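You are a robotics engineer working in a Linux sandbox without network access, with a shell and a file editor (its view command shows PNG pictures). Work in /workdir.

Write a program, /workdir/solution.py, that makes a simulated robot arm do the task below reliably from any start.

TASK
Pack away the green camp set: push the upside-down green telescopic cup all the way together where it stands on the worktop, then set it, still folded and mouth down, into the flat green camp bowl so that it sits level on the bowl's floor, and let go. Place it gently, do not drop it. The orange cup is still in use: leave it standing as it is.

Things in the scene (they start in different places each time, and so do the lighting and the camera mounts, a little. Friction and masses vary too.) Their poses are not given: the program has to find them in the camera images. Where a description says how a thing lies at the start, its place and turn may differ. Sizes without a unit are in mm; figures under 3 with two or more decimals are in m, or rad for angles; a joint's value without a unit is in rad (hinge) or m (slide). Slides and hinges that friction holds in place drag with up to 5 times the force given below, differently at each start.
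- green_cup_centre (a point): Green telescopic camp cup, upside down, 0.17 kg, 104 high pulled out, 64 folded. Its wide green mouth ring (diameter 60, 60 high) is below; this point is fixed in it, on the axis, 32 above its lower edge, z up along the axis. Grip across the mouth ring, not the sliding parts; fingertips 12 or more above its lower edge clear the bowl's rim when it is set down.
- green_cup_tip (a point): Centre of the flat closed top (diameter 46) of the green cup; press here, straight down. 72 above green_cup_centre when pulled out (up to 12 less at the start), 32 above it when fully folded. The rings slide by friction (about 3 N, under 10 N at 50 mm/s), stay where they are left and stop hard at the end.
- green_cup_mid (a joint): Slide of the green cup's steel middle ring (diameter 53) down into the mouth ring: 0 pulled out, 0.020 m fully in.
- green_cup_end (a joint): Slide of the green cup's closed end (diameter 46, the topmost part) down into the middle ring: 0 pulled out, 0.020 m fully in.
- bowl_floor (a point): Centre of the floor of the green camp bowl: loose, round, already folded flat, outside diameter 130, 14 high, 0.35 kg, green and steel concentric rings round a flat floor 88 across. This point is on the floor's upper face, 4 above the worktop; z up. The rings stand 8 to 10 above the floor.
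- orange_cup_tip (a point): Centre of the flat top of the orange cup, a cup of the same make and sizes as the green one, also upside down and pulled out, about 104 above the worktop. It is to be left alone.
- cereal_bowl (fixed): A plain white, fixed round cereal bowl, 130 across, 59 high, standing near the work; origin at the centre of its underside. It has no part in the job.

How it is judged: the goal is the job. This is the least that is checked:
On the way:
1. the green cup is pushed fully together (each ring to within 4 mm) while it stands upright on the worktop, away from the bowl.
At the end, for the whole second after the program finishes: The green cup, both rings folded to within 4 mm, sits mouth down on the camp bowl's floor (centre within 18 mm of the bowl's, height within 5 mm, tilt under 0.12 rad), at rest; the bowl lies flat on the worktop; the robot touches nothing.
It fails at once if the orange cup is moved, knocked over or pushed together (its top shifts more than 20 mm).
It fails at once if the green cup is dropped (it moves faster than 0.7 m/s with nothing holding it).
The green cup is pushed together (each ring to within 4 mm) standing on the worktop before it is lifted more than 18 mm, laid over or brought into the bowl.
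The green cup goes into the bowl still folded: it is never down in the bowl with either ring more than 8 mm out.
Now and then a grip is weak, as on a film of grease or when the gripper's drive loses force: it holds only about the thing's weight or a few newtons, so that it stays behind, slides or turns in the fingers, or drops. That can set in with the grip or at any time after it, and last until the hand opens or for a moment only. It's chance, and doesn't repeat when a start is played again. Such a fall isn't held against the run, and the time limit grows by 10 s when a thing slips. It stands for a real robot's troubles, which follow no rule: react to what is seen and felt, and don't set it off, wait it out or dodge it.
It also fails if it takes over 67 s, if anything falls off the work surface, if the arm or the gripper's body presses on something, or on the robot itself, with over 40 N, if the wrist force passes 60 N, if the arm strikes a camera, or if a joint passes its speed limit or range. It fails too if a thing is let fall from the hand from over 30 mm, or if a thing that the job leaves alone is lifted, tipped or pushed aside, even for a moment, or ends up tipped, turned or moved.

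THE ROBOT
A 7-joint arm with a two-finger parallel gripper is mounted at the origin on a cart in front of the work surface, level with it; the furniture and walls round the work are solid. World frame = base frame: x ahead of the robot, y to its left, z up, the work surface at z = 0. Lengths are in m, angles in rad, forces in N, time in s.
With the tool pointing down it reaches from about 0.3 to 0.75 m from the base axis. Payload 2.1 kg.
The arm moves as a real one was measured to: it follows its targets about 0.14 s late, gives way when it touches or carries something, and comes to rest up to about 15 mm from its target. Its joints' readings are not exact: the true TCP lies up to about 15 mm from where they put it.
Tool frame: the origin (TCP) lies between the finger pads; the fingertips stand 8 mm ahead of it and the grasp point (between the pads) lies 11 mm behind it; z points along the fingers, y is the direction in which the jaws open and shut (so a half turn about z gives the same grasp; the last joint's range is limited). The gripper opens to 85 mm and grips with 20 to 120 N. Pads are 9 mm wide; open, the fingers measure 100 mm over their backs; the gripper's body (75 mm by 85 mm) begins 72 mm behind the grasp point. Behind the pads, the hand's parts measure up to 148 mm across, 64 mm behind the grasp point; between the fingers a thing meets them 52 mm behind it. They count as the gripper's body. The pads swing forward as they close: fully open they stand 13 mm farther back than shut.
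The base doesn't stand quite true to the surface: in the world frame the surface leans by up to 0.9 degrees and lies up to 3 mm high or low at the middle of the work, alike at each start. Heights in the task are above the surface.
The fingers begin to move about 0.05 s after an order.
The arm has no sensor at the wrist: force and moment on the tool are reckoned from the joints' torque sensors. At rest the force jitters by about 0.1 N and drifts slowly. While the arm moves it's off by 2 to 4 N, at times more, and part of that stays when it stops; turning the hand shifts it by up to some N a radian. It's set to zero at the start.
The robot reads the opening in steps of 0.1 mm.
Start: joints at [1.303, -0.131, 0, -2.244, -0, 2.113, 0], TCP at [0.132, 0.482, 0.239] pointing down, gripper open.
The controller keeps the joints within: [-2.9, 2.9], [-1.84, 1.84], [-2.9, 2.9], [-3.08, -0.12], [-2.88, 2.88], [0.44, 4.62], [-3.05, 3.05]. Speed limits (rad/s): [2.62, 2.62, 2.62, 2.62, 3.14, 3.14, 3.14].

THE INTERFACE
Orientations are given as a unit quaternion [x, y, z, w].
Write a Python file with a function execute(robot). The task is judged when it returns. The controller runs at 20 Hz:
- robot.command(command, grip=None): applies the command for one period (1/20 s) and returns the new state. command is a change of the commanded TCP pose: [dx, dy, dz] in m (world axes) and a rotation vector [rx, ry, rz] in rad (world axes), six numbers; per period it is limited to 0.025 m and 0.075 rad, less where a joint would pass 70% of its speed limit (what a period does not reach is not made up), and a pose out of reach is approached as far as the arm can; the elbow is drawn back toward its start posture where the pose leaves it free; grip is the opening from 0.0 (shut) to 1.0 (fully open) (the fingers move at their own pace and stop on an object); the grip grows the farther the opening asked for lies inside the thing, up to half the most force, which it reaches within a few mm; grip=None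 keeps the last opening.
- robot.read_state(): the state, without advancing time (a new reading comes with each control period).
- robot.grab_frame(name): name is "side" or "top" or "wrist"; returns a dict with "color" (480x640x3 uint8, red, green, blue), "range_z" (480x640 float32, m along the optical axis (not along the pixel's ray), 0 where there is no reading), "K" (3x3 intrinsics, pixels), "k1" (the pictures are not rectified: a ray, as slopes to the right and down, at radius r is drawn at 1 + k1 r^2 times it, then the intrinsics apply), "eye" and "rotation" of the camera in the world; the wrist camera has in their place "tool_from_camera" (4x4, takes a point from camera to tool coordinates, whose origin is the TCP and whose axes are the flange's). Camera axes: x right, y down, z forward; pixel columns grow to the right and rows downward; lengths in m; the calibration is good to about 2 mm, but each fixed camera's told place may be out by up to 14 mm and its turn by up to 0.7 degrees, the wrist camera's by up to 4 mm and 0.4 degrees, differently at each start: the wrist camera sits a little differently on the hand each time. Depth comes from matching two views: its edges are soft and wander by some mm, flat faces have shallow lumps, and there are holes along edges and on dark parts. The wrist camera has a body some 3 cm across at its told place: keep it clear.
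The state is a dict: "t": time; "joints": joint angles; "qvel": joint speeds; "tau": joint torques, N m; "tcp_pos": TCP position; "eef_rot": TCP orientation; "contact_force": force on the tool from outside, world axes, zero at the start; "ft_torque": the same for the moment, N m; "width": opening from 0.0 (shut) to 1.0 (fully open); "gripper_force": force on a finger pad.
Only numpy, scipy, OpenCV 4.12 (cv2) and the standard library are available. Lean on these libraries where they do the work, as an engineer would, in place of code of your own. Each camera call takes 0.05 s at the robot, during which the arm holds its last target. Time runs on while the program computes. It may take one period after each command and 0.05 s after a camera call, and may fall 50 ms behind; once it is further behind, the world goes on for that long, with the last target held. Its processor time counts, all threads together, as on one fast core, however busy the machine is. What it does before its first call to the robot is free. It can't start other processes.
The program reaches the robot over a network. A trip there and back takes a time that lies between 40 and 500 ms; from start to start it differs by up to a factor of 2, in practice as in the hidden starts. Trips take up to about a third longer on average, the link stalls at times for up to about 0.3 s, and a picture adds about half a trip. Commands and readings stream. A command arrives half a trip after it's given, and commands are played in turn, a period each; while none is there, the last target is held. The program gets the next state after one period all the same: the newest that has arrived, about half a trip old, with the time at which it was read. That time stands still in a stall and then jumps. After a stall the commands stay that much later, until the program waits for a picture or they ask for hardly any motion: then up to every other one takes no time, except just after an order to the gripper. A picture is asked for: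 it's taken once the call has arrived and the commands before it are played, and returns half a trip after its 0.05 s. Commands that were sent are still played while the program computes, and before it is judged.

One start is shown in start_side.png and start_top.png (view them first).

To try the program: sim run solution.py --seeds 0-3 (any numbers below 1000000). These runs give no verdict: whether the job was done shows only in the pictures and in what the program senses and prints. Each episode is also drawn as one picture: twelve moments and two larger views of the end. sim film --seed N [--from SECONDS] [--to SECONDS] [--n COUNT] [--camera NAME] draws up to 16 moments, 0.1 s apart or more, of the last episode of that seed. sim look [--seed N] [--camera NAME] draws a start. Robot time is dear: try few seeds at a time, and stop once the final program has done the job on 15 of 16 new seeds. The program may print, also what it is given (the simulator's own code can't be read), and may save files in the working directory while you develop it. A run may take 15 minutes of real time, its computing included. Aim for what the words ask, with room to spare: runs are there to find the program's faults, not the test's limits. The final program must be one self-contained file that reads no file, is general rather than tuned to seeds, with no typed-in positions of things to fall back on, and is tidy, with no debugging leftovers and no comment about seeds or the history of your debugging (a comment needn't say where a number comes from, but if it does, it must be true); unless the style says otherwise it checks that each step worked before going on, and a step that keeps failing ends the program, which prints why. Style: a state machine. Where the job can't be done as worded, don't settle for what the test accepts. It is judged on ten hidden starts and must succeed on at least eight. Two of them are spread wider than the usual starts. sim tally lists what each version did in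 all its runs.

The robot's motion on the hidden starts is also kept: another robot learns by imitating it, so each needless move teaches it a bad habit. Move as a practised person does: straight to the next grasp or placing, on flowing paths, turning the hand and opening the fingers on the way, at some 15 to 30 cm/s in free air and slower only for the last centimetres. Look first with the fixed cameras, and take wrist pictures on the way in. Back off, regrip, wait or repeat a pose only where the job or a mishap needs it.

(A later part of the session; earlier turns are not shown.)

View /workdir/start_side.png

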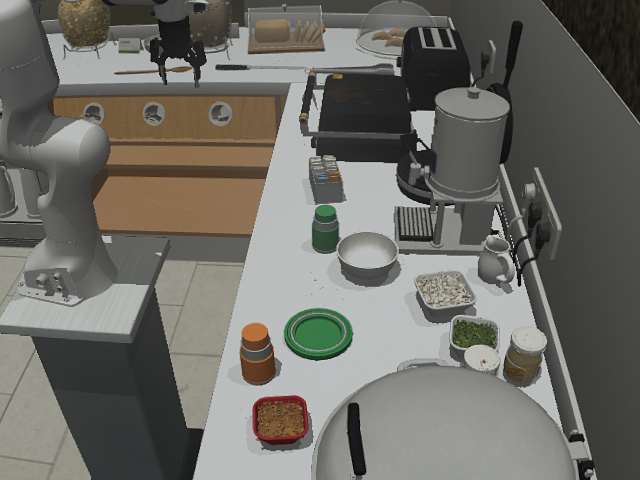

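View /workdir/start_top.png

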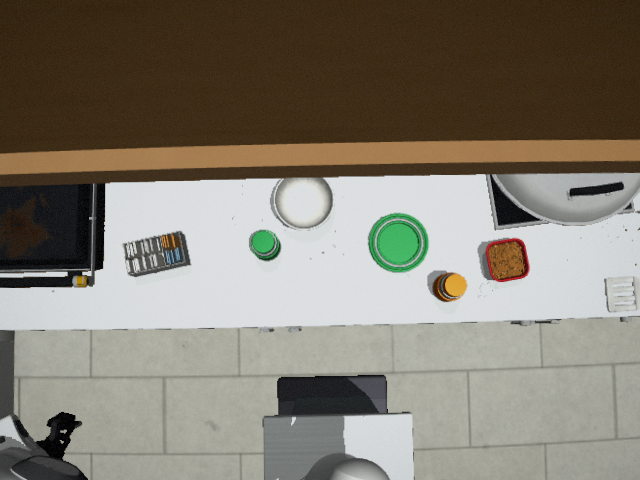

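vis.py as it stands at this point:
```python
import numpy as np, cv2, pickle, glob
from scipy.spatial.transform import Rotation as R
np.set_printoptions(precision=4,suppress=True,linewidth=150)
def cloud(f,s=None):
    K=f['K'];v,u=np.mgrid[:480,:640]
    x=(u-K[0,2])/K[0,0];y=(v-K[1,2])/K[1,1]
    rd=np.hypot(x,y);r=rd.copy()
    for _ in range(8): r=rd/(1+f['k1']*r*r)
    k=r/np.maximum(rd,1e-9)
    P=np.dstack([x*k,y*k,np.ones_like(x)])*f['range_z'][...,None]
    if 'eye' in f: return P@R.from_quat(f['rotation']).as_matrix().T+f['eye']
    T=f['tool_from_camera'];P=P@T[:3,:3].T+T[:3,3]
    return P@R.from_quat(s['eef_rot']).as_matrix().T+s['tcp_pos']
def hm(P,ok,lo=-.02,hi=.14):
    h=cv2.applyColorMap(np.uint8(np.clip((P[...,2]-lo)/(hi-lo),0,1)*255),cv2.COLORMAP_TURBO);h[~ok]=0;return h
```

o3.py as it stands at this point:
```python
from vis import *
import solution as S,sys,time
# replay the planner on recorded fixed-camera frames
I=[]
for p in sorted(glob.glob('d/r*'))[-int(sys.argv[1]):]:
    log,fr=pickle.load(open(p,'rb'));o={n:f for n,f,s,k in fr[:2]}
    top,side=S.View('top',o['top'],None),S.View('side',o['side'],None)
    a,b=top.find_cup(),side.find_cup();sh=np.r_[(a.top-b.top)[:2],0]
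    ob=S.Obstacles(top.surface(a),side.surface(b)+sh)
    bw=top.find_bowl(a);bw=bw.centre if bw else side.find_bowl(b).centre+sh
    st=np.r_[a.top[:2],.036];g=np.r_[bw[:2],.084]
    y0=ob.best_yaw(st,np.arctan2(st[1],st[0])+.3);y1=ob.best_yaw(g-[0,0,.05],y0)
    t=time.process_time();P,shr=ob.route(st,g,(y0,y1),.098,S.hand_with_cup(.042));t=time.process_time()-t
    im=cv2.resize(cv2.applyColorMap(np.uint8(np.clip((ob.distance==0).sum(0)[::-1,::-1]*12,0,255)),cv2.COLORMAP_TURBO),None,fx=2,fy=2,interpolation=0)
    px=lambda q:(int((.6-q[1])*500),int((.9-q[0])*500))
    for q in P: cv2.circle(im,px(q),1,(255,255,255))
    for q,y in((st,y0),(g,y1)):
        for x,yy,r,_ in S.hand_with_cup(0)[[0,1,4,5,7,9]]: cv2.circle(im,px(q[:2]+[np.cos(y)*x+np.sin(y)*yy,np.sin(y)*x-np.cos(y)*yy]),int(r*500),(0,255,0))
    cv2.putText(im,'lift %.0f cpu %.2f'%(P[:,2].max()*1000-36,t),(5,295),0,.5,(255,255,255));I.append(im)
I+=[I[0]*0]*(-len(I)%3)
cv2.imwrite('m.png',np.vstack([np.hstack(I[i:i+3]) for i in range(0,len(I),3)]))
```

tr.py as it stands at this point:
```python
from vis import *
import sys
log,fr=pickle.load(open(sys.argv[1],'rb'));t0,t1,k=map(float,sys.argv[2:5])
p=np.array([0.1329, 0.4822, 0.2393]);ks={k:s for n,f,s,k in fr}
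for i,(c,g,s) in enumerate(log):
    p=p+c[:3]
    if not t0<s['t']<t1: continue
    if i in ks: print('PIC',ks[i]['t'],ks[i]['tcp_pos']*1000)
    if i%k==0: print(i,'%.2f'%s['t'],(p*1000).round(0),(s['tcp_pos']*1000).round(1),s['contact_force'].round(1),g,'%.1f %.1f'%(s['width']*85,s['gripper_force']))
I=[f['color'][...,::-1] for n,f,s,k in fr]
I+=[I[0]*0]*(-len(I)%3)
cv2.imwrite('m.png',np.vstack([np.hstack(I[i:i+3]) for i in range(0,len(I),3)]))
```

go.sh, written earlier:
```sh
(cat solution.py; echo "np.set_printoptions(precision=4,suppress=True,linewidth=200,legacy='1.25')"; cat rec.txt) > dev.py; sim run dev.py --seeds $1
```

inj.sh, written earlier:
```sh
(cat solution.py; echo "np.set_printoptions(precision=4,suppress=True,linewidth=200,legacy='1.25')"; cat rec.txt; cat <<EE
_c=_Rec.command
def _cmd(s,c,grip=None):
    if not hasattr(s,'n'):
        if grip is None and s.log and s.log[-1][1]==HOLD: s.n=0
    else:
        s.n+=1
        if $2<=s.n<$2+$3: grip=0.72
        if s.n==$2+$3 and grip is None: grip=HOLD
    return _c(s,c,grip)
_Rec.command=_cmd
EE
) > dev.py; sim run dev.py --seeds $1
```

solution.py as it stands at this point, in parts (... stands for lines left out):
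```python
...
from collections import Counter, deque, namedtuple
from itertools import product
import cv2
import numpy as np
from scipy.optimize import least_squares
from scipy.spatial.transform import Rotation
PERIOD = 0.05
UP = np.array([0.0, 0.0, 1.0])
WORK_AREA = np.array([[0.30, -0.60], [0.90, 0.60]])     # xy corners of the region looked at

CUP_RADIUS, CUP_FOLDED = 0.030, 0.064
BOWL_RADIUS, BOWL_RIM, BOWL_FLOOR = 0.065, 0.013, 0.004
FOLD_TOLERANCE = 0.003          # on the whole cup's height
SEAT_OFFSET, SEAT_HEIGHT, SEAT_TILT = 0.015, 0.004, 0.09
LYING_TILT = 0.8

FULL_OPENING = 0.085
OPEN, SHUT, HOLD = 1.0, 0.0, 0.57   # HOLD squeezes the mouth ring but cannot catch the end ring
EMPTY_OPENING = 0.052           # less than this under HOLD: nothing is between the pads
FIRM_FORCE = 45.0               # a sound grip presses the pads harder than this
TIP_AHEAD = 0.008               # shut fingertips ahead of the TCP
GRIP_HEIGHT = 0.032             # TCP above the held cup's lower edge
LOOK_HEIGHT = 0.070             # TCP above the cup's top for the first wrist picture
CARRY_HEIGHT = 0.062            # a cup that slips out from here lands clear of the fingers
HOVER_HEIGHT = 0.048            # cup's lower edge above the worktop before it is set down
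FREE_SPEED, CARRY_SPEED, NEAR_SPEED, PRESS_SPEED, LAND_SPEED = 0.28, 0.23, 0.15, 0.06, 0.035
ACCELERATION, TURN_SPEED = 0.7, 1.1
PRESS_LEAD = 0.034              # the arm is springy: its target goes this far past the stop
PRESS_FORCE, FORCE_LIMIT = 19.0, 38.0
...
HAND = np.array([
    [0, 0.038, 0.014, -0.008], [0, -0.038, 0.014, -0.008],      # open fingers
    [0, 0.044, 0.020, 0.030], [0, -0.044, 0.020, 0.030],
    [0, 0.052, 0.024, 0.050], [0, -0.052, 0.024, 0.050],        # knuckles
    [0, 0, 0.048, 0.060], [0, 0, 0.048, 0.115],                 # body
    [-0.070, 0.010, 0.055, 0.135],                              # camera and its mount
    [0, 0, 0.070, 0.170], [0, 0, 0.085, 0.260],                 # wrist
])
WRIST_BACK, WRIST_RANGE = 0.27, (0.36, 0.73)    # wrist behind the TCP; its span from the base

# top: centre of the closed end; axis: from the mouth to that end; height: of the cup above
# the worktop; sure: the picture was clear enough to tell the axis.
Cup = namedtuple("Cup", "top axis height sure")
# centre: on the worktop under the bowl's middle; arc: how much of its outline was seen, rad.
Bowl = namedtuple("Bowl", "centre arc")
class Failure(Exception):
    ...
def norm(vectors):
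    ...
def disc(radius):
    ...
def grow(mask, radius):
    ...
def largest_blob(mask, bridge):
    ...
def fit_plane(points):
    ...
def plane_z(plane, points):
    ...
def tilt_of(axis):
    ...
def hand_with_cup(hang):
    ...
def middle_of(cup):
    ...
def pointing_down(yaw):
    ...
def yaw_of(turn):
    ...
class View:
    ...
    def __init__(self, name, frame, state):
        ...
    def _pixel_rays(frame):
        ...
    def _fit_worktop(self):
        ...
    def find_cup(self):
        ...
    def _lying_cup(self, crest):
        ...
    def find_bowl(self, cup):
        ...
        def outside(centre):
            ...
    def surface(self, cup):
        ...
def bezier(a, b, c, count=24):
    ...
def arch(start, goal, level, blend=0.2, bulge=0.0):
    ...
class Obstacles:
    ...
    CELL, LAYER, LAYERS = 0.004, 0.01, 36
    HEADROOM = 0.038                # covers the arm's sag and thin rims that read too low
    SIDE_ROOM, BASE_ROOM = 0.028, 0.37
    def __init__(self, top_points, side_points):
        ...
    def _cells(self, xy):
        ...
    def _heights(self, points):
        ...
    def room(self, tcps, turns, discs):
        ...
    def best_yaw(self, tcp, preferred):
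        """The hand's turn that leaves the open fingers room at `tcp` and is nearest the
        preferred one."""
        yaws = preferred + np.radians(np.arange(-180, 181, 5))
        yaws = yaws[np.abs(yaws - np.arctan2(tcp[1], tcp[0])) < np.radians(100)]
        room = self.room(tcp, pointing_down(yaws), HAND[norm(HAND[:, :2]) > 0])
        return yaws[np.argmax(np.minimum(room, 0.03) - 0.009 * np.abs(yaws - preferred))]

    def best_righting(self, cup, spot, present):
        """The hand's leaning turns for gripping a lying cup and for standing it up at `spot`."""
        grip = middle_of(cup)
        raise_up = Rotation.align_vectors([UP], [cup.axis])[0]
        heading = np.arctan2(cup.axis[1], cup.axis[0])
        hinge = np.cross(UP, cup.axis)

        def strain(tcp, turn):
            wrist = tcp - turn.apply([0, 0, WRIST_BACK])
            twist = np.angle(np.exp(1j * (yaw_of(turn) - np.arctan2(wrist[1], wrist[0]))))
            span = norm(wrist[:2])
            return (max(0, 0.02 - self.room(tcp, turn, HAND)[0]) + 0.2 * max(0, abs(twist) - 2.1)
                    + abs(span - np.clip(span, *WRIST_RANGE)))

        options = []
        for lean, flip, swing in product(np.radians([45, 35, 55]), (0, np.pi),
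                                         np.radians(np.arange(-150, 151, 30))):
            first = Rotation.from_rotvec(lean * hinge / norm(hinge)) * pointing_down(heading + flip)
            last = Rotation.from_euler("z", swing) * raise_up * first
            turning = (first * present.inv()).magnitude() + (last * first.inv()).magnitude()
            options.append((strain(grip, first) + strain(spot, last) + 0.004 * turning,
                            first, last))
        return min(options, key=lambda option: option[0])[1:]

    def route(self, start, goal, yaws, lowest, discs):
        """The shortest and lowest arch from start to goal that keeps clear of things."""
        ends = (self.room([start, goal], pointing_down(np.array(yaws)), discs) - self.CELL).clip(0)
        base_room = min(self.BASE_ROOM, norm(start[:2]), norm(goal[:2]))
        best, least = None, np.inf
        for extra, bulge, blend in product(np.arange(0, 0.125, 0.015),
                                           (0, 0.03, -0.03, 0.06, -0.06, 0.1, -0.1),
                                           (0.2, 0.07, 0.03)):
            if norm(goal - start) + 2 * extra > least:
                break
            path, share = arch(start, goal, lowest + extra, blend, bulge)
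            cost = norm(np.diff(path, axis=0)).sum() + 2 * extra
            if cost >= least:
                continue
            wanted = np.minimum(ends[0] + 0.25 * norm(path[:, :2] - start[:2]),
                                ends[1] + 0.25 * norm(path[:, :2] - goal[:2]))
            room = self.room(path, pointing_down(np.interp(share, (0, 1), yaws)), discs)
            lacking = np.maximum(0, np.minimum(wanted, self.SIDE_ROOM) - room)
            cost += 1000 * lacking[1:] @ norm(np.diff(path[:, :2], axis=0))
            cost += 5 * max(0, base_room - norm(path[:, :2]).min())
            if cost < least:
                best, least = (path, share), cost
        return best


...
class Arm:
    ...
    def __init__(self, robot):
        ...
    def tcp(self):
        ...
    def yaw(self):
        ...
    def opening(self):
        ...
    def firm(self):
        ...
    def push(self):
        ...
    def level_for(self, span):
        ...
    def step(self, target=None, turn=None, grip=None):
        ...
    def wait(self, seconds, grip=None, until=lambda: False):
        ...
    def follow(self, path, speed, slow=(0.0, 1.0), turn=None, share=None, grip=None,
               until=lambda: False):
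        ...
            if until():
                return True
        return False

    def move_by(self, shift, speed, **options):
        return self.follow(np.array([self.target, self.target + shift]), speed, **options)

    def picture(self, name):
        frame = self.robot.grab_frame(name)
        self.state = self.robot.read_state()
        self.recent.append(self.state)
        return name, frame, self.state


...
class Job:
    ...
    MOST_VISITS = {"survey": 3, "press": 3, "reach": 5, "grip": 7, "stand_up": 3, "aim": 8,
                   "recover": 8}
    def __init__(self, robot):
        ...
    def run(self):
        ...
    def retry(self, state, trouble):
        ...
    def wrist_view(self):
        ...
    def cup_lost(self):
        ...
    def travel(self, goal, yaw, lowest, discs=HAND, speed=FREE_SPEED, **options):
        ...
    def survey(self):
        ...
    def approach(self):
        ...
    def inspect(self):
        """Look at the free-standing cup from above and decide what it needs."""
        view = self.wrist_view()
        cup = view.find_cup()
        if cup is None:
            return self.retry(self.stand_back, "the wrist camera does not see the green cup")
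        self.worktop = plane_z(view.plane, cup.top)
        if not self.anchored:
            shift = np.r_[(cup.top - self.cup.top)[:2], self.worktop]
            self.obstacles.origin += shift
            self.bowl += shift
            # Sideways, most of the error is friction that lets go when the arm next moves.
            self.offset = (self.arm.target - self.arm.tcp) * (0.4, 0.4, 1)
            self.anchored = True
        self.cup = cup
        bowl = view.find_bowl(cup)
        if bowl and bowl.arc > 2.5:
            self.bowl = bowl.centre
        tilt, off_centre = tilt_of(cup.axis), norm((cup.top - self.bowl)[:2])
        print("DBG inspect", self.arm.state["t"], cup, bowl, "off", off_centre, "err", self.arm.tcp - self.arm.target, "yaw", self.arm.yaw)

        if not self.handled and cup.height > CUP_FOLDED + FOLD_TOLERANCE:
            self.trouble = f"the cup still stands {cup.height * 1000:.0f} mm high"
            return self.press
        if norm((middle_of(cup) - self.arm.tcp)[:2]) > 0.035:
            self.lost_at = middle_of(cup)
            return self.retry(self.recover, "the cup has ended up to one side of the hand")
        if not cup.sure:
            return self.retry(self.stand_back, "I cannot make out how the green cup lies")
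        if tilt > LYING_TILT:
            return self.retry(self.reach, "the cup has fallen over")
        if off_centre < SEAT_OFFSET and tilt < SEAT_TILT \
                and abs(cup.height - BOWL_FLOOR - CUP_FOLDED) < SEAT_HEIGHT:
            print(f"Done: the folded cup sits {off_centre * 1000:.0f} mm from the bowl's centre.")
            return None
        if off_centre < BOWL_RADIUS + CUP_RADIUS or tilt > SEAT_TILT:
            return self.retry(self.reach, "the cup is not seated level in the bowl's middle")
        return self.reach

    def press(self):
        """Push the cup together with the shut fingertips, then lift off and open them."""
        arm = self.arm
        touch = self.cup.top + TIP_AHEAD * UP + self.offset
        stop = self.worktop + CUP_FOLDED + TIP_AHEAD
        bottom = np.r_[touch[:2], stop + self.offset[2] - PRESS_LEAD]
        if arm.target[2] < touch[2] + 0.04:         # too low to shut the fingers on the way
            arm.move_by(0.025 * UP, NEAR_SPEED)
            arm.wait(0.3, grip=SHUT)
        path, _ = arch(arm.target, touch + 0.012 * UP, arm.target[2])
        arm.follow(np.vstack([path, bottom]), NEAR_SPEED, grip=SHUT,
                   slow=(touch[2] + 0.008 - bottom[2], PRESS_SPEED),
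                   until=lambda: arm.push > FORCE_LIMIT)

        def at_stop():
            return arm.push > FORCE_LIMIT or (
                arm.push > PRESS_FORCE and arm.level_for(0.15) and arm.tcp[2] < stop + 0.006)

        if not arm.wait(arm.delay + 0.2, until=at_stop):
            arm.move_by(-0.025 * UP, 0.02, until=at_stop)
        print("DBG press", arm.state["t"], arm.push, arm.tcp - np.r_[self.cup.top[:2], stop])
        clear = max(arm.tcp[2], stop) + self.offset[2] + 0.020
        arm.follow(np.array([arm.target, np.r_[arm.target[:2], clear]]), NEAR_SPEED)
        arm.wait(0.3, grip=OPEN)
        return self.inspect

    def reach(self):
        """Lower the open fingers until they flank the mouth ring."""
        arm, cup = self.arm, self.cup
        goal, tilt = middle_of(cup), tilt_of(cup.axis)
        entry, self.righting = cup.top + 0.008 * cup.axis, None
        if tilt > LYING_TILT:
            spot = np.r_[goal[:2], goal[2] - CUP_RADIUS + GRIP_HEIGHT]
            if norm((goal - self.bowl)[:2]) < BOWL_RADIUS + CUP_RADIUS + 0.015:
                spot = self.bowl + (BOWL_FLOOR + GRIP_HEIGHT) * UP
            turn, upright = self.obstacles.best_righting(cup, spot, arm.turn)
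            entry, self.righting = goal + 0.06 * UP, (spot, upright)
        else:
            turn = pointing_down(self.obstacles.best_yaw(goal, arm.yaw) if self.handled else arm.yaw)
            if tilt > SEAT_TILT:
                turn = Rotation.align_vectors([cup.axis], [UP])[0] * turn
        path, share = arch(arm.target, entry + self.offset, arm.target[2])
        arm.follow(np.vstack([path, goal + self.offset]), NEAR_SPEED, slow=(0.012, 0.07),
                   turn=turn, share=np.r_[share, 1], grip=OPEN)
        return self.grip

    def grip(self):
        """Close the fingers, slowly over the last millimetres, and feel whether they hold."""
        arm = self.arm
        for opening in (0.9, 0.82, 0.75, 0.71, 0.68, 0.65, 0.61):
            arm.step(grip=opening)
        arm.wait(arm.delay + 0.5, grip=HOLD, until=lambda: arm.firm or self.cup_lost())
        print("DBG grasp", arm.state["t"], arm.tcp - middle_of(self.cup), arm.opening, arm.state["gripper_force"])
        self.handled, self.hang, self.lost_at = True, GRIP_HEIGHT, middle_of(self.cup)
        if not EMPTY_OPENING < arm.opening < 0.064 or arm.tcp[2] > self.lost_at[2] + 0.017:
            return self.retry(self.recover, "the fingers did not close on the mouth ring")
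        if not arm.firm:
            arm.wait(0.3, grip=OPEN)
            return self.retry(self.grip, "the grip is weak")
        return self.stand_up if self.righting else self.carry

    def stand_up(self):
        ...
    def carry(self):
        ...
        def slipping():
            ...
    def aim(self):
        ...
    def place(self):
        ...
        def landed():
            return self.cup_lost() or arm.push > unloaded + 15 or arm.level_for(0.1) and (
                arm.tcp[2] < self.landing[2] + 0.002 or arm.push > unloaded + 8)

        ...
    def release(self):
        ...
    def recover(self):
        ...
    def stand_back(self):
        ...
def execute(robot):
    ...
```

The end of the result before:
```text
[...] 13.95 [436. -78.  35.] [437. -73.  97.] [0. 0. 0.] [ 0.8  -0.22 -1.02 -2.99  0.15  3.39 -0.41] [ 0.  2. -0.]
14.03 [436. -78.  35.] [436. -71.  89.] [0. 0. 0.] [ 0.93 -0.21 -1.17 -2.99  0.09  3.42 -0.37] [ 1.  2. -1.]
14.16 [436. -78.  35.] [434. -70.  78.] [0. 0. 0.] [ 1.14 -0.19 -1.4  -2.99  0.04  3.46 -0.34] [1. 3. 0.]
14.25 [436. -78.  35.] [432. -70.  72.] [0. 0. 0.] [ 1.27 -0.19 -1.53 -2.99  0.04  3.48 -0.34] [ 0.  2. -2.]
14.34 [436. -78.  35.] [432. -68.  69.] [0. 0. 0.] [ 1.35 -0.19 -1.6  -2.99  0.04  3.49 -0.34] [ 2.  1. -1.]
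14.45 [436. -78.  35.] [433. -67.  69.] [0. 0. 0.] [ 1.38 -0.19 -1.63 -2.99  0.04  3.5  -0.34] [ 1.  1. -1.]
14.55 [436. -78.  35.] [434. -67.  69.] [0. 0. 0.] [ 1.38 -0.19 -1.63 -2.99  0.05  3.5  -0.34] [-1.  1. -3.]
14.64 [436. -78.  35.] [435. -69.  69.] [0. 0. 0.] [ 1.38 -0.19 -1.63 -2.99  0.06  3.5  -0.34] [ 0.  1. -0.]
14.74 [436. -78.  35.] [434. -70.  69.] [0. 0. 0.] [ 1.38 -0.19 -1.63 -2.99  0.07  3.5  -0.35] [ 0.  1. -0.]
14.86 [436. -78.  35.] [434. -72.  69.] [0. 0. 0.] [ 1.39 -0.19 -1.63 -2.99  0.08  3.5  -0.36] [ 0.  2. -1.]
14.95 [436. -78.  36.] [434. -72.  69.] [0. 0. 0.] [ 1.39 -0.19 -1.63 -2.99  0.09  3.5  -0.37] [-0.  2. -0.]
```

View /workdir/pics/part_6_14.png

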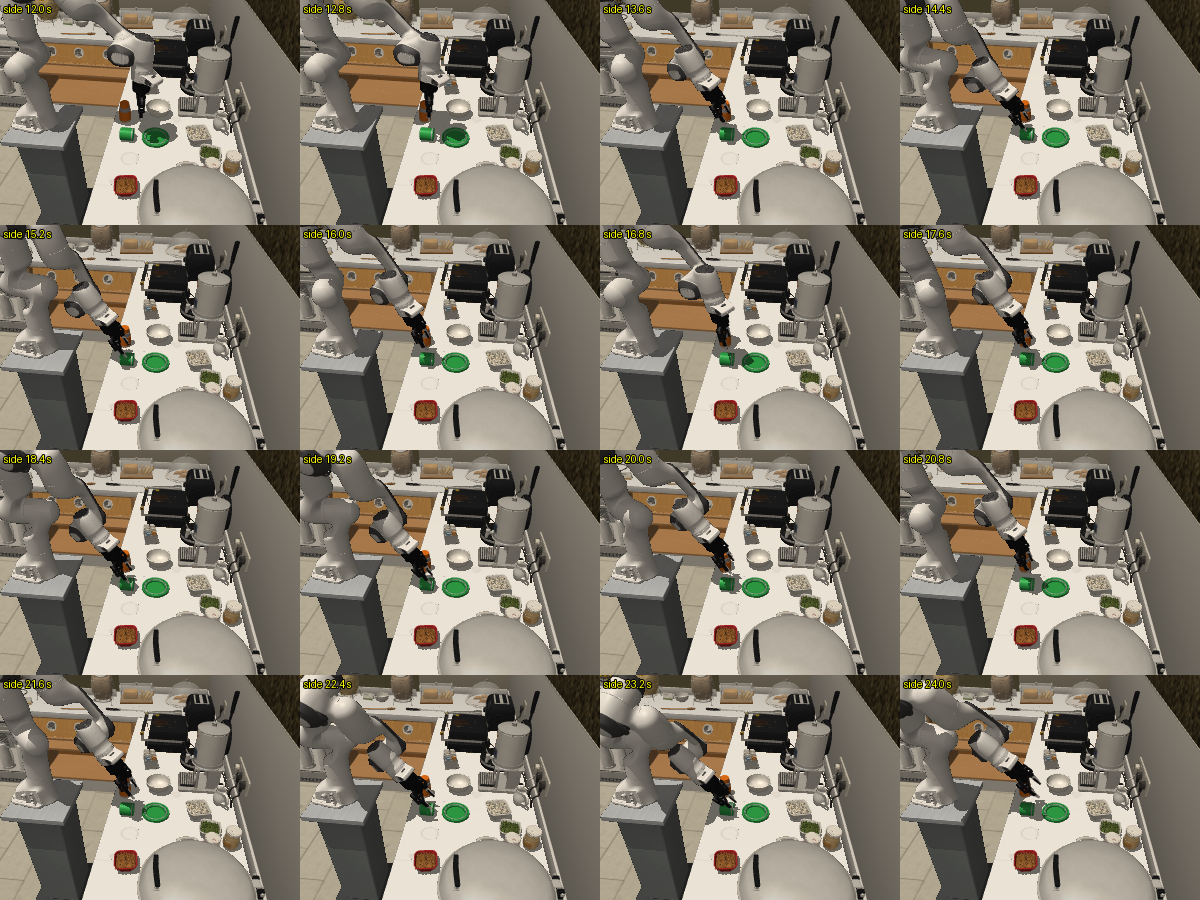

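```bash
cd /workdir; python3 - <<'E'
s=open('solution.py').read()
def rep(a,b,n=1):
    global s
    assert s.count(a)==n,a
    s=s.replace(a,b)
def between(a,b,new):
    global s
    i=s.index(a);j=s.index(b,i);s=s[:i]+new+s[j:]
rep("0.27, (0.36, 0.73)","0.27, (0.335, 0.73)")
between("    def best_righting","    def route(self",'''    def best_righting(self, cup, spot, present):
        """How to stand a lying cup up on `spot`: the hand's turn for the grip, and its position
        and turn for setting down.  The hand leans one way for the first and the other way for
        the second; what it cannot lean, the cup settles by its own weight."""
        heading = np.arctan2(cup.axis[1], cup.axis[0])
        hinge = np.array([-np.sin(heading), np.cos(heading), 0])

        def strain(tcp, turn):
            wrist = tcp - turn.apply([0, 0, WRIST_BACK])
            twist = np.angle(np.exp(1j * (yaw_of(turn) - np.arctan2(wrist[1], wrist[0]))))
            span = norm(wrist[:2])
            return (max(0, 0.02 - self.room(tcp, turn, HAND)[0]) + 0.2 * max(0, abs(twist) - 2.1)
                    + 2 * abs(span - np.clip(span, *WRIST_RANGE)))

        options = []
        for lean, flip in product(np.radians([45, 35, 55, 25, 15, 8]), (0, np.pi)):
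            first = Rotation.from_rotvec(lean * hinge) * pointing_down(heading + flip)
            left = max(0, tilt_of(cup.axis) - lean - MOST_LEAN)
            landing = spot + (GRIP_HEIGHT * np.cos(left) + CUP_RADIUS * np.sin(left)) * UP
            raised = Rotation.from_rotvec((left - tilt_of(cup.axis)) * hinge) * first
            first_strain = strain(middle_of(cup), first)
            for swing in np.radians(np.arange(-150, 151, 30)):
                last = Rotation.from_euler("z", swing) * raised
                both = first_strain + strain(landing, last)
                turning = (first * present.inv()).magnitude() + (last * first.inv()).magnitude()
                options.append((both + 0.004 * turning + 0.02 * left, both, first, landing, last))
        _, both, *plan = min(options, key=lambda option: option[0])
        if both > 0.05:
            raise Failure("the cup has fallen over where the hand has no room to stand it up")
        return plan

''')
rep("LYING_TILT = 0.8\n","LYING_TILT = 0.8                # tilted more than this, the cup lies on its side\n")
rep("WRIST_BACK, WRIST_RANGE =","MOST_LEAN = np.radians(55)      # of the hand, before its body nears the worktop\nWRIST_BACK, WRIST_RANGE =")
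between("            spot = np.r_[goal[:2]","        else:\n            turn = pointing",'''            in_bowl = norm((goal - self.bowl)[:2]) < BOWL_RADIUS + CUP_RADIUS + 0.015
            spot = self.bowl + BOWL_FLOOR * UP if in_bowl else goal - CUP_RADIUS * UP
            turn, *self.righting = self.obstacles.best_righting(cup, spot, arm.turn)
            entry = goal + 0.06 * UP
''')
rep("    def picture(self, name):",'''    def resynchronise(self, offset):
        """With the hand free and at rest: allow for commands the arm could not carry out."""
        turn = Rotation.from_quat(self.state["eef_rot"])
        if norm(self.target - offset - self.tcp) > 0.018:
            self.target = self.tcp + offset
        if (turn * self.turn.inv()).magnitude() > 0.07:
            self.turn = turn

    def picture(self, name):''')
rep("        self.cup = cup\n","        self.arm.resynchronise(self.offset)\n        self.cup = cup\n")
open('solution.py','w').write(s)
E
sh inj.sh 14 14 6; sim film --seed 14 --from 12 --to 24 --n 16
```

View /workdir/pics/part_7_14.png

```text
seed 14: ran (30.97 s, 0.23 s of it while the program computed)
  peaks (forces smoothed over 0.04 s; joint_speed as a share of its limit): {'wrist_N': 25.74, 'joint_speed': 0.5}
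  printed:
    DBG inspect 4.075 Cup(top=array([ 0.4264, -0.073 ,  0.0962]), axis=array([-0.0125, -0.0173,  0.9998]), height=0.0944394963542907, sure=True) Bowl(centre=array([ 0.5723, -0.0604,  0.0045]), arc=2.6) off 0.1464571551285309 err [-0.0033  0.0017 -0.0026] yaw 0.1606379632376028
    DBG press 6.125 21.467074592587466 [0.0042 0.0006 0.0009]
    DBG inspect 7.625 Cup(top=array([ 0.4302, -0.0754,  0.0664]), axis=array([-0.02  , -0.0114,  0.9997]), height=0.06403154298864638, sure=True) Bowl(centre=array([ 0.5723, -0.0632,  0.005 ]), arc=1.4000000000000001) off 0.14289378310857742 err [ 0.0025  0.0035 -0.0074] yaw 0.1606379632376028
    DBG grasp 9.0167 [-0.0014 -0.0001  0.0021] 0.057459601873536305 67.25979969850187
    10.2 s: the grip gave way
    10.8 s: the cup is no longer in the fingers
    DBG inspect 12.5583 Cup(top=array([ 0.4   , -0.0736,  0.0313]), axis=array([-0.9983,  0.0547, -0.0201]), height=0.05849146054210248, sure=True) Bowl(centre=array([ 0.5726, -0.0624,  0.0049]), arc=2.4000000000000004) off 0.1728013075039454 err [ 0.0031  0.0052 -0.0041] yaw 0.1606379632376027
    12.6 s: the cup has fallen over
    DBG grasp 14.4083 [-0.0022  0.0034  0.0031] 0.05585714285714286 63.34502041339874
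    DBG place 20.0167 [ 0.0002 -0.0004  0.0032] 7.496205138274054
    DBG inspect 21.9583 Cup(top=array([ 0.4407, -0.0751,  0.0664]), axis=array([-0.0249, -0.0042,  0.9997]), height=0.06409509621208088, sure=True) Bowl(centre=array([ 0.5716, -0.0624,  0.0056]), arc=3.2) off 0.13150956537143182 err [ 0.0013  0.0011 -0.002 ] yaw -0.0547181173520007
    DBG grasp 23.4833 [-0.0018 -0.0006  0.0022] 0.057459601873536305 63.85075266218337
    DBG aim 25.2583 [0.0017 0.0018 0.0301] [-0.0231 -0.0053  0.9997] Bowl(centre=array([ 0.5715, -0.0618,  0.0023]), arc=3.0) err [-0.0057 -0.0035 -0.0083] yaw -0.05471811735200072
    DBG place 27.8833 [-0.0002  0.0008  0.0027] 6.325923175559692
    DBG inspect 29.4833 Cup(top=array([ 0.5722, -0.0608,  0.073 ]), axis=array([-0.0137, -0.0051,  0.9999]), height=0.06802488600017359, sure=True) Bowl(centre=array([ 0.5697, -0.0618,  0.0049]), arc=6.4) off 0.0026267187362658917 err [ 0.0028 -0.0041 -0.003 ] yaw -0.054718117352000724
    Done: the folded cup sits 3 mm from the bowl's centre.
    /workdir/d/r1799225398212274506.pkl
seed 14 drawn, picture: /workdir/pics/film_17_14.png
1 run
picture: /workdir/pics/part_7_14.png
```

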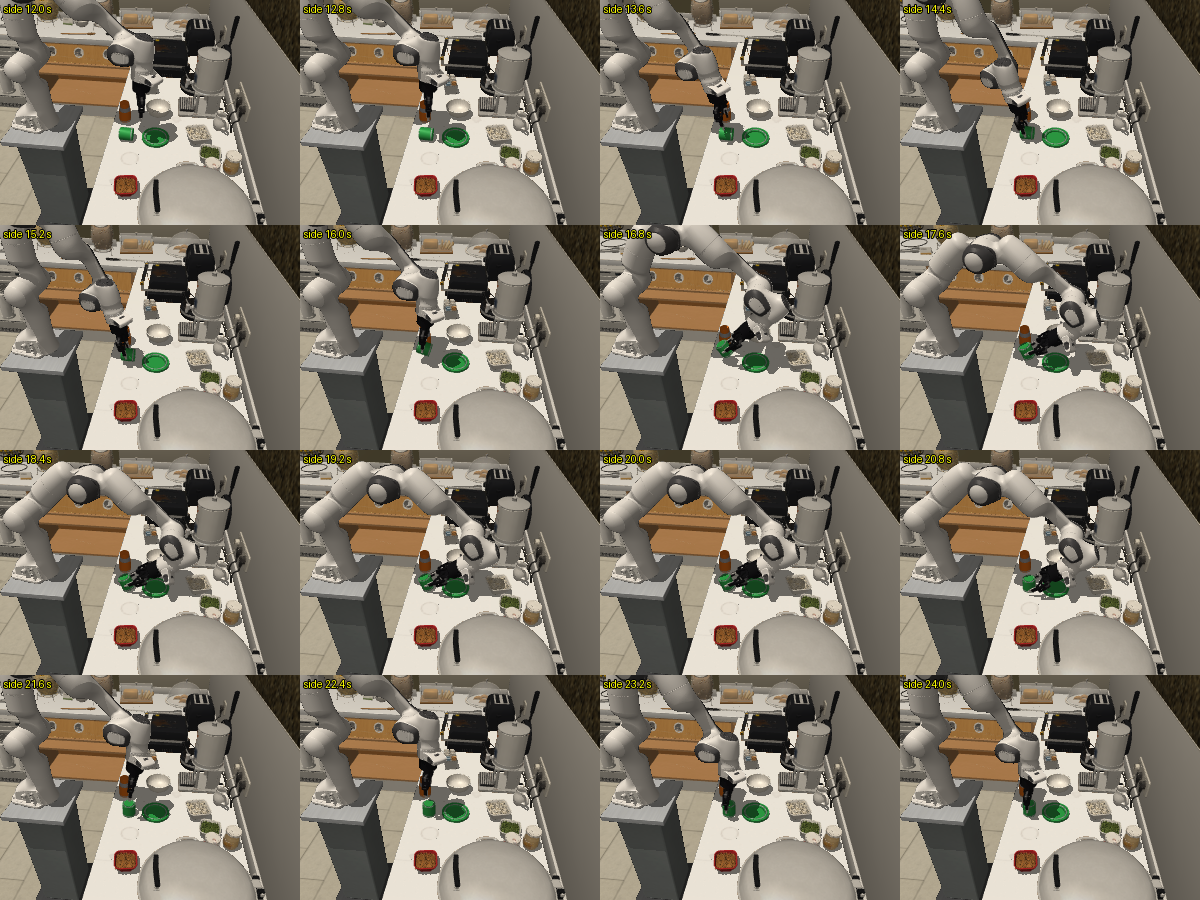

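```bash
cd /workdir; python3 - <<'E'
s=open('solution.py').read()
def rep(a,b,n=1):
    global s
    assert s.count(a)==n,a
    s=s.replace(a,b)
rep("self.landing[2] + 0.002 or","self.landing[2] + 0.005 or")
rep("""        arm.wait(arm.delay + 0.5, grip=HOLD, until=lambda: arm.firm or self.cup_lost())
""","""        if arm.wait(arm.delay + 1.0, grip=HOLD, until=lambda: arm.opening < 0.0605) \\
                and not arm.firm:
            arm.wait(0.5, until=lambda: arm.firm or self.cup_lost())
""")
rep("""            arm.wait(0.3, grip=OPEN)
            return self.retry(self.grip""","""            arm.wait(arm.delay + 0.5, grip=OPEN, until=lambda: arm.opening > 0.064)
            return self.retry(self.grip""")
open('solution.py','w').write(s)
E
cat > chk.py <<'E'
from vis import *
import sys
for p in sorted(glob.glob('d/r*'))[-int(sys.argv[1]):]:
    log,fr=pickle.load(open(p,'rb'))
    t=np.array([s['t'] for c,g,s in log]);F=np.array([s['contact_force'] for c,g,s in log]);q=np.array([s['joints'] for c,g,s in log])
    from scipy.ndimage import median_filter
    D=np.linalg.norm(F-median_filter(F,(21,1),mode='nearest'),axis=1)
    print(p[-9:],'q4min %.2f q7 %.2f'%(q[:,3].min(),abs(q[:,6]).max()),[(round(float(a),1),int(b)) for a,b in zip(t[D>7],D[D>7])])
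E
sh go.sh 100-105 | grep -v "DBG inspect\|pkl"; python3 chk.py 6; python3 o3.py 6
```

View /workdir/m.png

```text
seed 100: ran (16.59 s, 0.13 s of it while the program computed)
  peaks (forces smoothed over 0.04 s; joint_speed as a share of its limit): {'wrist_N': 24.28, 'joint_speed': 0.29}
  printed:
    DBG press 6.2917 24.202983665879827 [-0.0017 -0.0022 -0.0009]
    DBG grasp 9.3667 [-0.      0.0019  0.0028] 0.057459601873536305 66.80865393433606
    DBG aim 12.3083 [-0.0009 -0.0026  0.0296] [-0.016   0.0016  0.9999] Bowl(centre=array([ 0.5094, -0.0757,  0.0022]), arc=3.4000000000000004) err [-0.0052  0.0002 -0.006 ] yaw 1.2380791769356454
    DBG place 13.55 [-0.0026 -0.      0.0016] 3.8418558718352713
    Done: the folded cup sits 4 mm from the bowl's centre.
seed 101: ran (16.79 s, 0.12 s of it while the program computed)
  peaks (forces smoothed over 0.04 s; joint_speed as a share of its limit): {'wrist_N': 28.38, 'joint_speed': 0.2}
  printed:
    DBG press 6.525 23.916783381821208 [ 0.0033  0.0002 -0.0006]
    DBG grasp 9.5833 [-0.0005  0.0015  0.0017] 0.057459601873536305 65.10852467268705
    DBG aim 12.7417 [ 0.0017 -0.0003  0.0306] [-0.0146 -0.0141  0.9998] Bowl(centre=array([0.4934, 0.1912, 0.0065]), arc=3.0) err [-0.0024 -0.0005 -0.0039] yaw -0.6528131677930487
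    DBG place 13.8833 [-0.0003  0.0006 -0.0002] 0.8129538307231186
    Done: the folded cup sits 3 mm from the bowl's centre.
seed 102: ran (15.31 s, 0.12 s of it while the program computed)
  peaks (forces smoothed over 0.04 s; joint_speed as a share of its limit): {'wrist_N': 31.69, 'joint_speed': 0.27}
  printed:
    DBG press 6.0833 23.463485029888165 [0.0033 0.0001 0.0021]
    DBG grasp 9.1333 [-0.0003 -0.0001  0.003 ] 0.05757406323185012 66.06530265735273
    10.8 s: the grip gave way
    DBG aim 11.275 [-0.      0.0016  0.0266] [-0.0313 -0.0324  0.999 ] Bowl(centre=array([0.6051, 0.1984, 0.0049]), arc=2.8000000000000003) err [-0.0046  0.0016 -0.0078] yaw 0.578584140829221
    DBG place 12.4083 [ 0.0031 -0.002   0.0229] 6.601400281925163
    Done: the folded cup sits 7 mm from the bowl's centre.
seed 103: ran (16.34 s, 0.12 s of it while the program computed)
  peaks (forces smoothed over 0.04 s; joint_speed as a share of its limit): {'wrist_N': 23.78, 'joint_speed': 0.25}
  printed:
    DBG press 7.1333 21.146866717852717 [ 0.0019 -0.0002  0.0006]
    DBG grasp 10.1833 [0.0003 0.0021 0.0029] 0.05757406323185012 67.55075443536043
    DBG aim 12.2583 [-0.0017  0.0012  0.0293] [-0.0245 -0.0159  0.9996] Bowl(centre=array([ 0.6066, -0.0385,  0.0052]), arc=3.2) err [-0.0066  0.004  -0.0059] yaw -0.010933320937232201
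    DBG place 13.4167 [0.001  0.0003 0.0001] 1.1239489501470976
    Done: the folded cup sits 3 mm from the bowl's centre.
seed 104: ran (16.46 s, 0.08 s of it while the program computed)
  peaks (forces smoothed over 0.04 s; joint_speed as a share of its limit): {'wrist_N': 24.4, 'joint_speed': 0.29}
  printed:
    DBG press 5.7417 21.48605450433595 [ 0.0007 -0.0011 -0.0015]
    DBG grasp 8.6833 [-0.0014  0.0019  0.0028] 0.057459601873536305 65.33584789547604
    DBG aim 12.3 [-0.0016 -0.0033  0.0297] [-0.0049  0.0145  0.9999] Bowl(centre=array([ 0.5878, -0.2525,  0.0076]), arc=3.2) err [-0.006   0.0039 -0.0086] yaw 0.8205369126060513
    DBG place 13.5417 [-0.0004  0.0027 -0.0012] 0.8244805389869425
    Done: the folded cup sits 7 mm from the bowl's centre.
seed 105: ran (15.32 s, 0.08 s of it while the program computed)
  peaks (forces smoothed over 0.04 s; joint_speed as a share of its limit): {'wrist_N': 27.39, 'joint_speed': 0.18}
  printed:
    DBG press 5.7167 21.541614061213995 [0.0015 0.0012 0.0004]
    DBG grasp 8.725 [-0.0012 -0.001   0.0021] 0.05711621779859485 63.92802892543841
    DBG aim 10.6333 [-0.003   0.0035  0.0298] [-0.0143 -0.0095  0.9999] Bowl(centre=array([0.5269, 0.0746, 0.0043]), arc=3.4000000000000004) err [-0.0063 -0.002  -0.0065] yaw 0.6569012612829526
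    DBG place 12.1333 [-0.001   0.0002  0.001 ] 3.186285977834201
    Done: the folded cup sits 4 mm from the bowl's centre.
seed 100 drawn, picture: /workdir/pics/film_23_100.png
seed 101 drawn, picture: /workdir/pics/film_23_101.png
seed 102 drawn, picture: /workdir/pics/film_23_102.png
seed 103 drawn, picture: /workdir/pics/film_23_103.png
seed 104 drawn, picture: /workdir/pics/film_23_104.png
seed 105 drawn, picture: /workdir/pics/film_23_105.png
6 run
40049.pkl q4min -2.54 q7 1.03 [(9.5, 16)]
10194.pkl q4min -2.53 q7 0.40 [(5.9, 7)]
07242.pkl q4min -2.54 q7 1.04 []
61225.pkl q4min -2.58 q7 1.40 [(6.1, 16), (9.3, 21)]
78054.pkl q4min -2.29 q7 1.49 []
51065.pkl q4min -2.61 q7 0.52 [(5.5, 14), (12.0, 18)]
```

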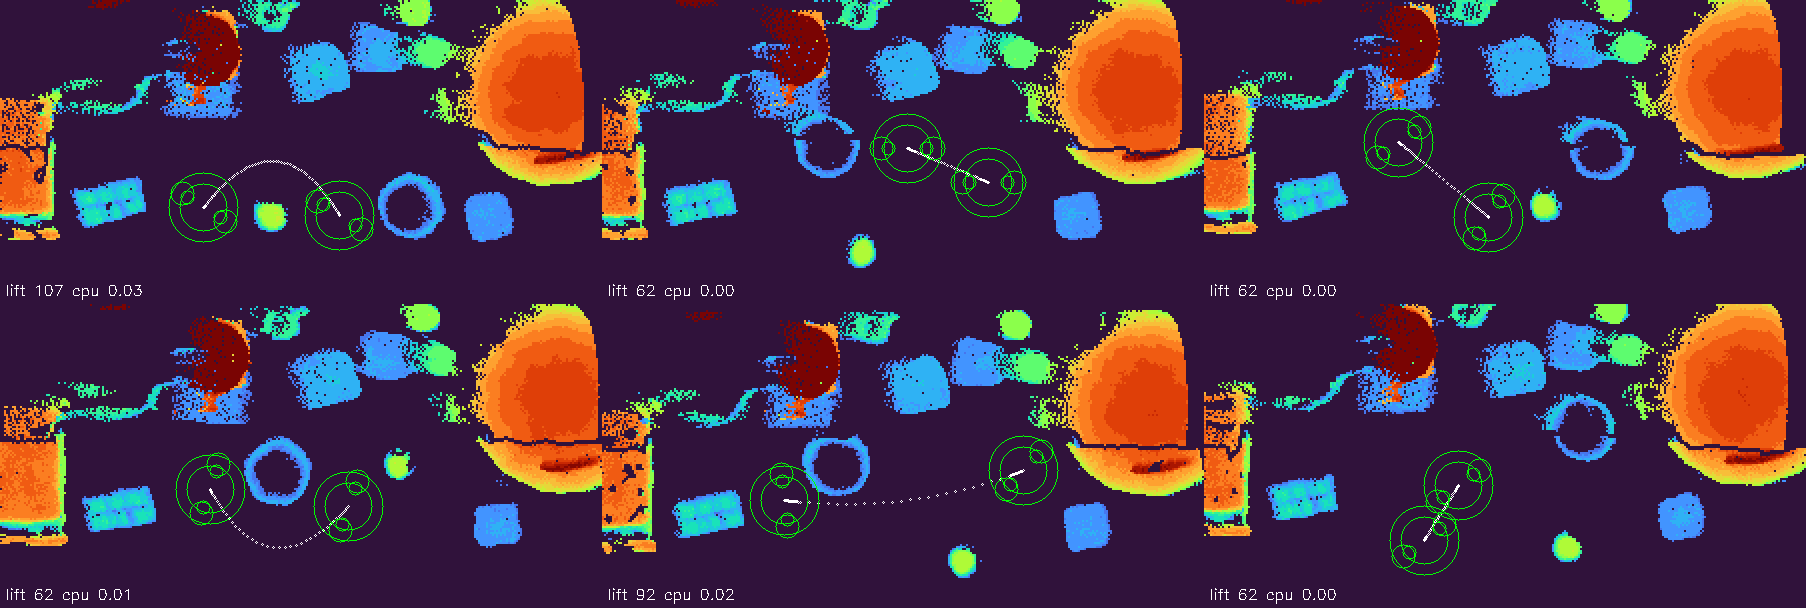

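```bash
cd /workdir; python3 tr.py $(ls d/r*07242.pkl) 10.4 13.6 1;python3 tr.py $(ls d/r*51065.pkl) 11.5 12.3 1;  python3 tr.py $(ls d/r*61225.pkl) 9 9.7 1
```

```text
176 10.43 [575. 163.  98.] [509.6  91.2 103.3] [ 0.2  0.1 -2.7] None 57.6 65.8
177 10.47 [582. 171.  97.] [516.3 100.7 103.5] [ 0.4  0.3 -1.4] None 57.6 65.8
178 10.53 [589. 180.  96.] [523.1 109.9 103.3] [-0.7  0.2 -0.4] None 57.6 65.8
179 10.58 [594. 187.  94.] [531.1 120.3 102.4] [-1.2 -1.4 -1.4] None 55.3 62.5
180 10.62 [594. 187.  94.] [536.  126.3 101.8] [-0.4  1.3 -2.5] None 55.3 62.2
181 10.67 [594. 187.  94.] [543.1 135.2 100.8] [-1.7  1.7 -2.3] None 55.3 62.2
182 10.72 [594. 187.  94.] [551.5 145.4  99.6] [ 1.   0.8 -1.7] None 55.3 62.2
183 10.79 [594. 187.  94.] [560.9 157.   98.2] [-0.6 -0.8 -2.7] None 55.3 62.2
184 10.83 [594. 187.  94.] [566.7 164.2  97.2] [ 0.6  0.3 -1.9] None 55.3 62.2
185 10.88 [594. 187.  94.] [572.3 171.1  96.1] [ 0.1  0.8 -1.3] None 55.3 62.2
186 10.93 [594. 187.  94.] [578.2 178.4  94.5] [-0.   1.7 -4. ] None 55.3 62.2
PIC 11.275 [589.6998 188.2623  86.4654]
187 11.32 [595. 187.  94.] [589.8 188.1  86.6] [0.8 0.1 0.4] None 55.3 62.2
188 11.40 [596. 187.  94.] [590.  187.9  86.8] [ 0.1  0.6 -1.1] None 55.3 62.2
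189 11.43 [598. 189.  94.] [590.1 188.   86.9] [ 0.2  0.5 -0.6] None 55.3 62.2
190 11.48 [601. 190.  92.] [590.2 188.   87. ] [ 0.3  0.4 -1. ] None 55.3 62.2
191 11.55 [605. 192.  87.] [590.2 188.   87.1] [ 0.4  0.6 -1.9] None 55.3 62.2
192 11.60 [607. 193.  81.] [590.2 188.   87.1] [-0.1  1.1 -1.8] None 55.3 62.2
193 11.66 [608. 193.  74.] [590.3 188.   87.3] [ 0.5  1.  -1.9] None 55.3 62.2
194 11.71 [608. 193.  67.] [590.6 188.1  87.6] [-0.3  0.9 -0.8] None 55.3 62.2
195 11.73 [608. 193.  63.] [590.9 188.2  87.8] [-0.2  0.6 -0.2] None 55.3 62.2
196 11.73 [608. 193.  60.] [590.9 188.2  87.8] [-0.2  0.6 -0.2] None 55.3 62.2
197 11.73 [608. 193.  58.] [590.9 188.2  87.8] [-0.2  0.6 -0.2] None 55.3 62.2
198 11.73 [608. 193.  56.] [590.9 188.2  87.8] [-0.2  0.6 -0.2] None 55.3 62.2
199 11.95 [608. 193.  54.] [596.8 190.1  81.2] [ 0.1 -1.  -3.2] None 55.3 62.2
200 11.99 [608. 193.  52.] [597.3 190.2  77.8] [ 0.  -0.2 -0.5] None 55.3 62.2
201 12.03 [608. 193.  51.] [597.6 190.3  75.1] [ 0.3  0.5 -1.5] None 55.3 62.2
202 12.07 [608. 193.  49.] [598.  190.4  72.1] [-1.1  0.2 -0.3] None 55.3 62.2
203 12.12 [608. 193.  47.] [600.1 191.   70.5] [-0.7  0.7  5.3] None 55.3 63.1
204 12.20 [608. 193.  46.] [603.1 191.9  69.9] [-1.8 -1.7  5.2] None 55.3 63.0
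205 12.24 [608. 193.  45.] [603.9 192.1  69.7] [-2.2 -1.   5.7] None 55.3 63.0
206 12.30 [608. 193.  45.] [604.8 192.4  69.5] [-2.4  0.4  6.5] None 55.3 63.0
207 12.35 [608. 193.  45.] [605.5 192.6  69.3] [-4.5 -2.2  6.3] None 55.3 63.0
208 12.41 [608. 193.  45.] [606.2 192.8  69.1] [-5.1 -0.2  7.1] None 55.3 63.0
209 12.45 [608. 193.  45.] [606.7 193.   68.9] [-4.8  1.2  8.4] 1.0 55.3 63.0
210 12.50 [608. 193.  45.] [607.3 193.1  68.8] [-5.4  0.9  9.4] 1.0 55.3 63.0
211 12.56 [608. 193.  45.] [608.  193.4  68.6] [-5.3  0.6  9.9] 1.0 55.3 63.0
212 12.60 [608. 193.  45.] [608.5 193.5  68.4] [-5.   1.6 11.1] None 55.3 63.0
213 12.64 [608. 193.  47.] [608.9 193.6  68.3] [-4.6  1.3 11. ] None 55.3 63.0
214 12.69 [608. 193.  49.] [609.4 193.7  68.2] [-4.8  0.7 12.3] None 55.3 63.0
215 12.75 [608. 193.  53.] [609.7 193.8  68.2] [-5.4 -0.2 12.1] None 55.3 62.9
216 12.79 [608. 193.  60.] [609.8 193.9  68.1] [-5.6  0.  12.3] None 56.7 22.7
217 12.82 [608. 193.  67.] [609.9 193.9  68.1] [-5.3  0.  12.5] None 61.2 0.0
218 12.86 [608. 193.  77.] [609.9 193.9  68.1] [-3.8  0.1 12. ] None 66.2 0.0
219 12.90 [608. 193.  86.] [610.  194.   68.1] [-4.4  0.1 12.2] None 72.3 0.0
220 12.99 [608. 193.  96.] [610.1 193.9  68.1] [-3.8  0.6 11.9] None 84.6 0.0
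221 13.05 [608. 193. 105.] [610.1 194.   68.2] [-4.5  0.6 11.4] None 85.0 0.0
222 13.10 [608. 193. 113.] [610.2 194.   68.2] [-4.2  0.4  9.9] None 85.0 0.0
223 13.15 [608. 193. 119.] [610.3 194.   68.3] [-3.9  0.3  8.2] None 85.0 0.0
224 13.19 [608. 193. 123.] [610.2 194.   68.5] [-2.8  0.5  5.8] None 85.0 0.0
225 13.22 [608. 193. 125.] [609.9 193.9  68.8] [-2.6  1.6  3. ] None 85.0 0.0
226 13.27 [608. 193. 127.] [609.2 193.7  69.3] [-1.5  1.3  1.7] None 85.0 0.0
227 13.34 [608. 193. 127.] [608.  193.4  71.5] [ 0.7  2.3 -3.1] None 85.0 0.0
228 13.38 [608. 193. 127.] [608.  193.5  74.2] [ 1.2  2.3 -2.6] None 85.0 0.0
229 13.43 [608. 193. 127.] [608.5 193.7  79.3] [ 2.3  1.7 -2.2] None 85.0 0.0
230 13.48 [608. 193. 127.] [609.2 194.   86.1] [0.2 1.4 0.6] None 85.0 0.0
186 11.53 [535.  72.  41.] [525.8  70.   58. ] [ 2.3 -2.6 -0.2] None 57.1 64.1
187 11.57 [535.  72.  40.] [525.8  70.   55. ] [ 4.2 -1.3 -0.2] None 57.1 64.1
188 11.62 [535.  72.  40.] [526.1  70.1  52.7] [ 2.4 -2.7 -0.8] None 57.1 64.1
189 11.68 [535.  72.  40.] [526.4  70.3  50.9] [ 2.7 -2.  -1.2] None 57.1 64.1
190 11.72 [535.  72.  40.] [526.7  70.4  49.4] [ 3.5 -1.  -1. ] None 57.1 64.1
191 11.72 [535.  72.  40.] [526.7  70.4  49.4] [ 3.5 -1.  -1. ] None 57.1 64.1
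192 11.72 [535.  72.  40.] [526.7  70.4  49.4] [ 3.5 -1.  -1. ] None 57.1 64.1
193 11.88 [535.  72.  40.] [527.   70.7  45.4] [ 2.3 -1.6 -3.4] None 57.1 64.1
194 11.93 [535.  72.  40.] [527.1  70.7  44.1] [ 2.9 -0.2 -2.1] None 57.1 64.1
195 11.96 [535.  72.  40.] [527.1  70.6  43.4] [-3.5 -1.  18.5] None 57.1 66.8
196 11.97 [535.  72.  40.] [527.1  70.6  43.4] [-1.5  1.1  6.4] None 57.1 65.5
197 12.02 [535.  72.  40.] [527.7  70.6  43.5] [3.5 0.3 1.4] None 57.1 64.3
198 12.13 [535.  72.  40.] [527.9  70.6  43.5] [ 2.8 -0.5  1.8] None 57.1 64.5
199 12.18 [535.  72.  40.] [528.   70.6  43.5] [ 2.7 -0.6  1.6] 1.0 57.1 64.5
200 12.22 [535.  72.  40.] [528.   70.7  43.5] [ 2.7 -0.9  1.7] 1.0 57.1 64.5
201 12.22 [535.  72.  40.] [528.   70.7  43.5] [ 2.7 -0.9  1.7] 1.0 57.1 64.5
202 12.28 [535.  72.  40.] [528.   70.7  43.5] [ 2.7 -1.2  2.5] None 57.1 64.5
143 9.03 [546. 205.  43.] [543.3 205.6  45.3] [1.2 2.4 3.5] 0.65 85.0 0.0
144 9.08 [546. 205.  43.] [543.  205.6  42.2] [-1.5  1.3  2.3] 0.61 85.0 0.0
145 9.12 [546. 205.  43.] [542.8 205.6  40.5] [-1.5  0.1  2.2] 0.57 82.6 0.0
146 9.18 [546. 205.  43.] [542.7 205.6  39.7] [-0.3  0.2  1.5] 0.57 75.4 0.0
147 9.27 [546. 205.  43.] [543.1 205.7  39.7] [0.6 0.7 3.4] 0.57 62.6 0.2
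148 9.28 [546. 205.  43.] [543.4 205.8  39.8] [0.1 0.4 3.3] 0.57 61.1 0.1
149 9.32 [546. 205.  43.] [543.8 205.7  40. ] [-7.1 -2.2 23. ] 0.57 59.2 16.6
150 9.37 [546. 205.  43.] [544.3 206.   41. ] [ 0.1  1.2 -1.4] None 57.5 66.8
151 9.47 [546. 205.  44.] [544.1 206.1  40.9] [-0.7  0.6  0.1] None 57.5 65.9
152 9.52 [546. 205.  45.] [544.1 206.1  40.9] [-0.9  0.8  0.9] None 57.5 65.8
153 9.57 [546. 205.  48.] [544.1 206.1  40.8] [-1.   0.5  1.6] None 57.5 65.9
154 9.62 [546. 205.  52.] [544.1 206.1  40.8] [-1.2  0.5  2. ] None 57.5 65.9
155 9.67 [546. 205.  58.] [544.1 206.1  40.8] [-1.4  0.4  2.4] None 57.5 65.9
```

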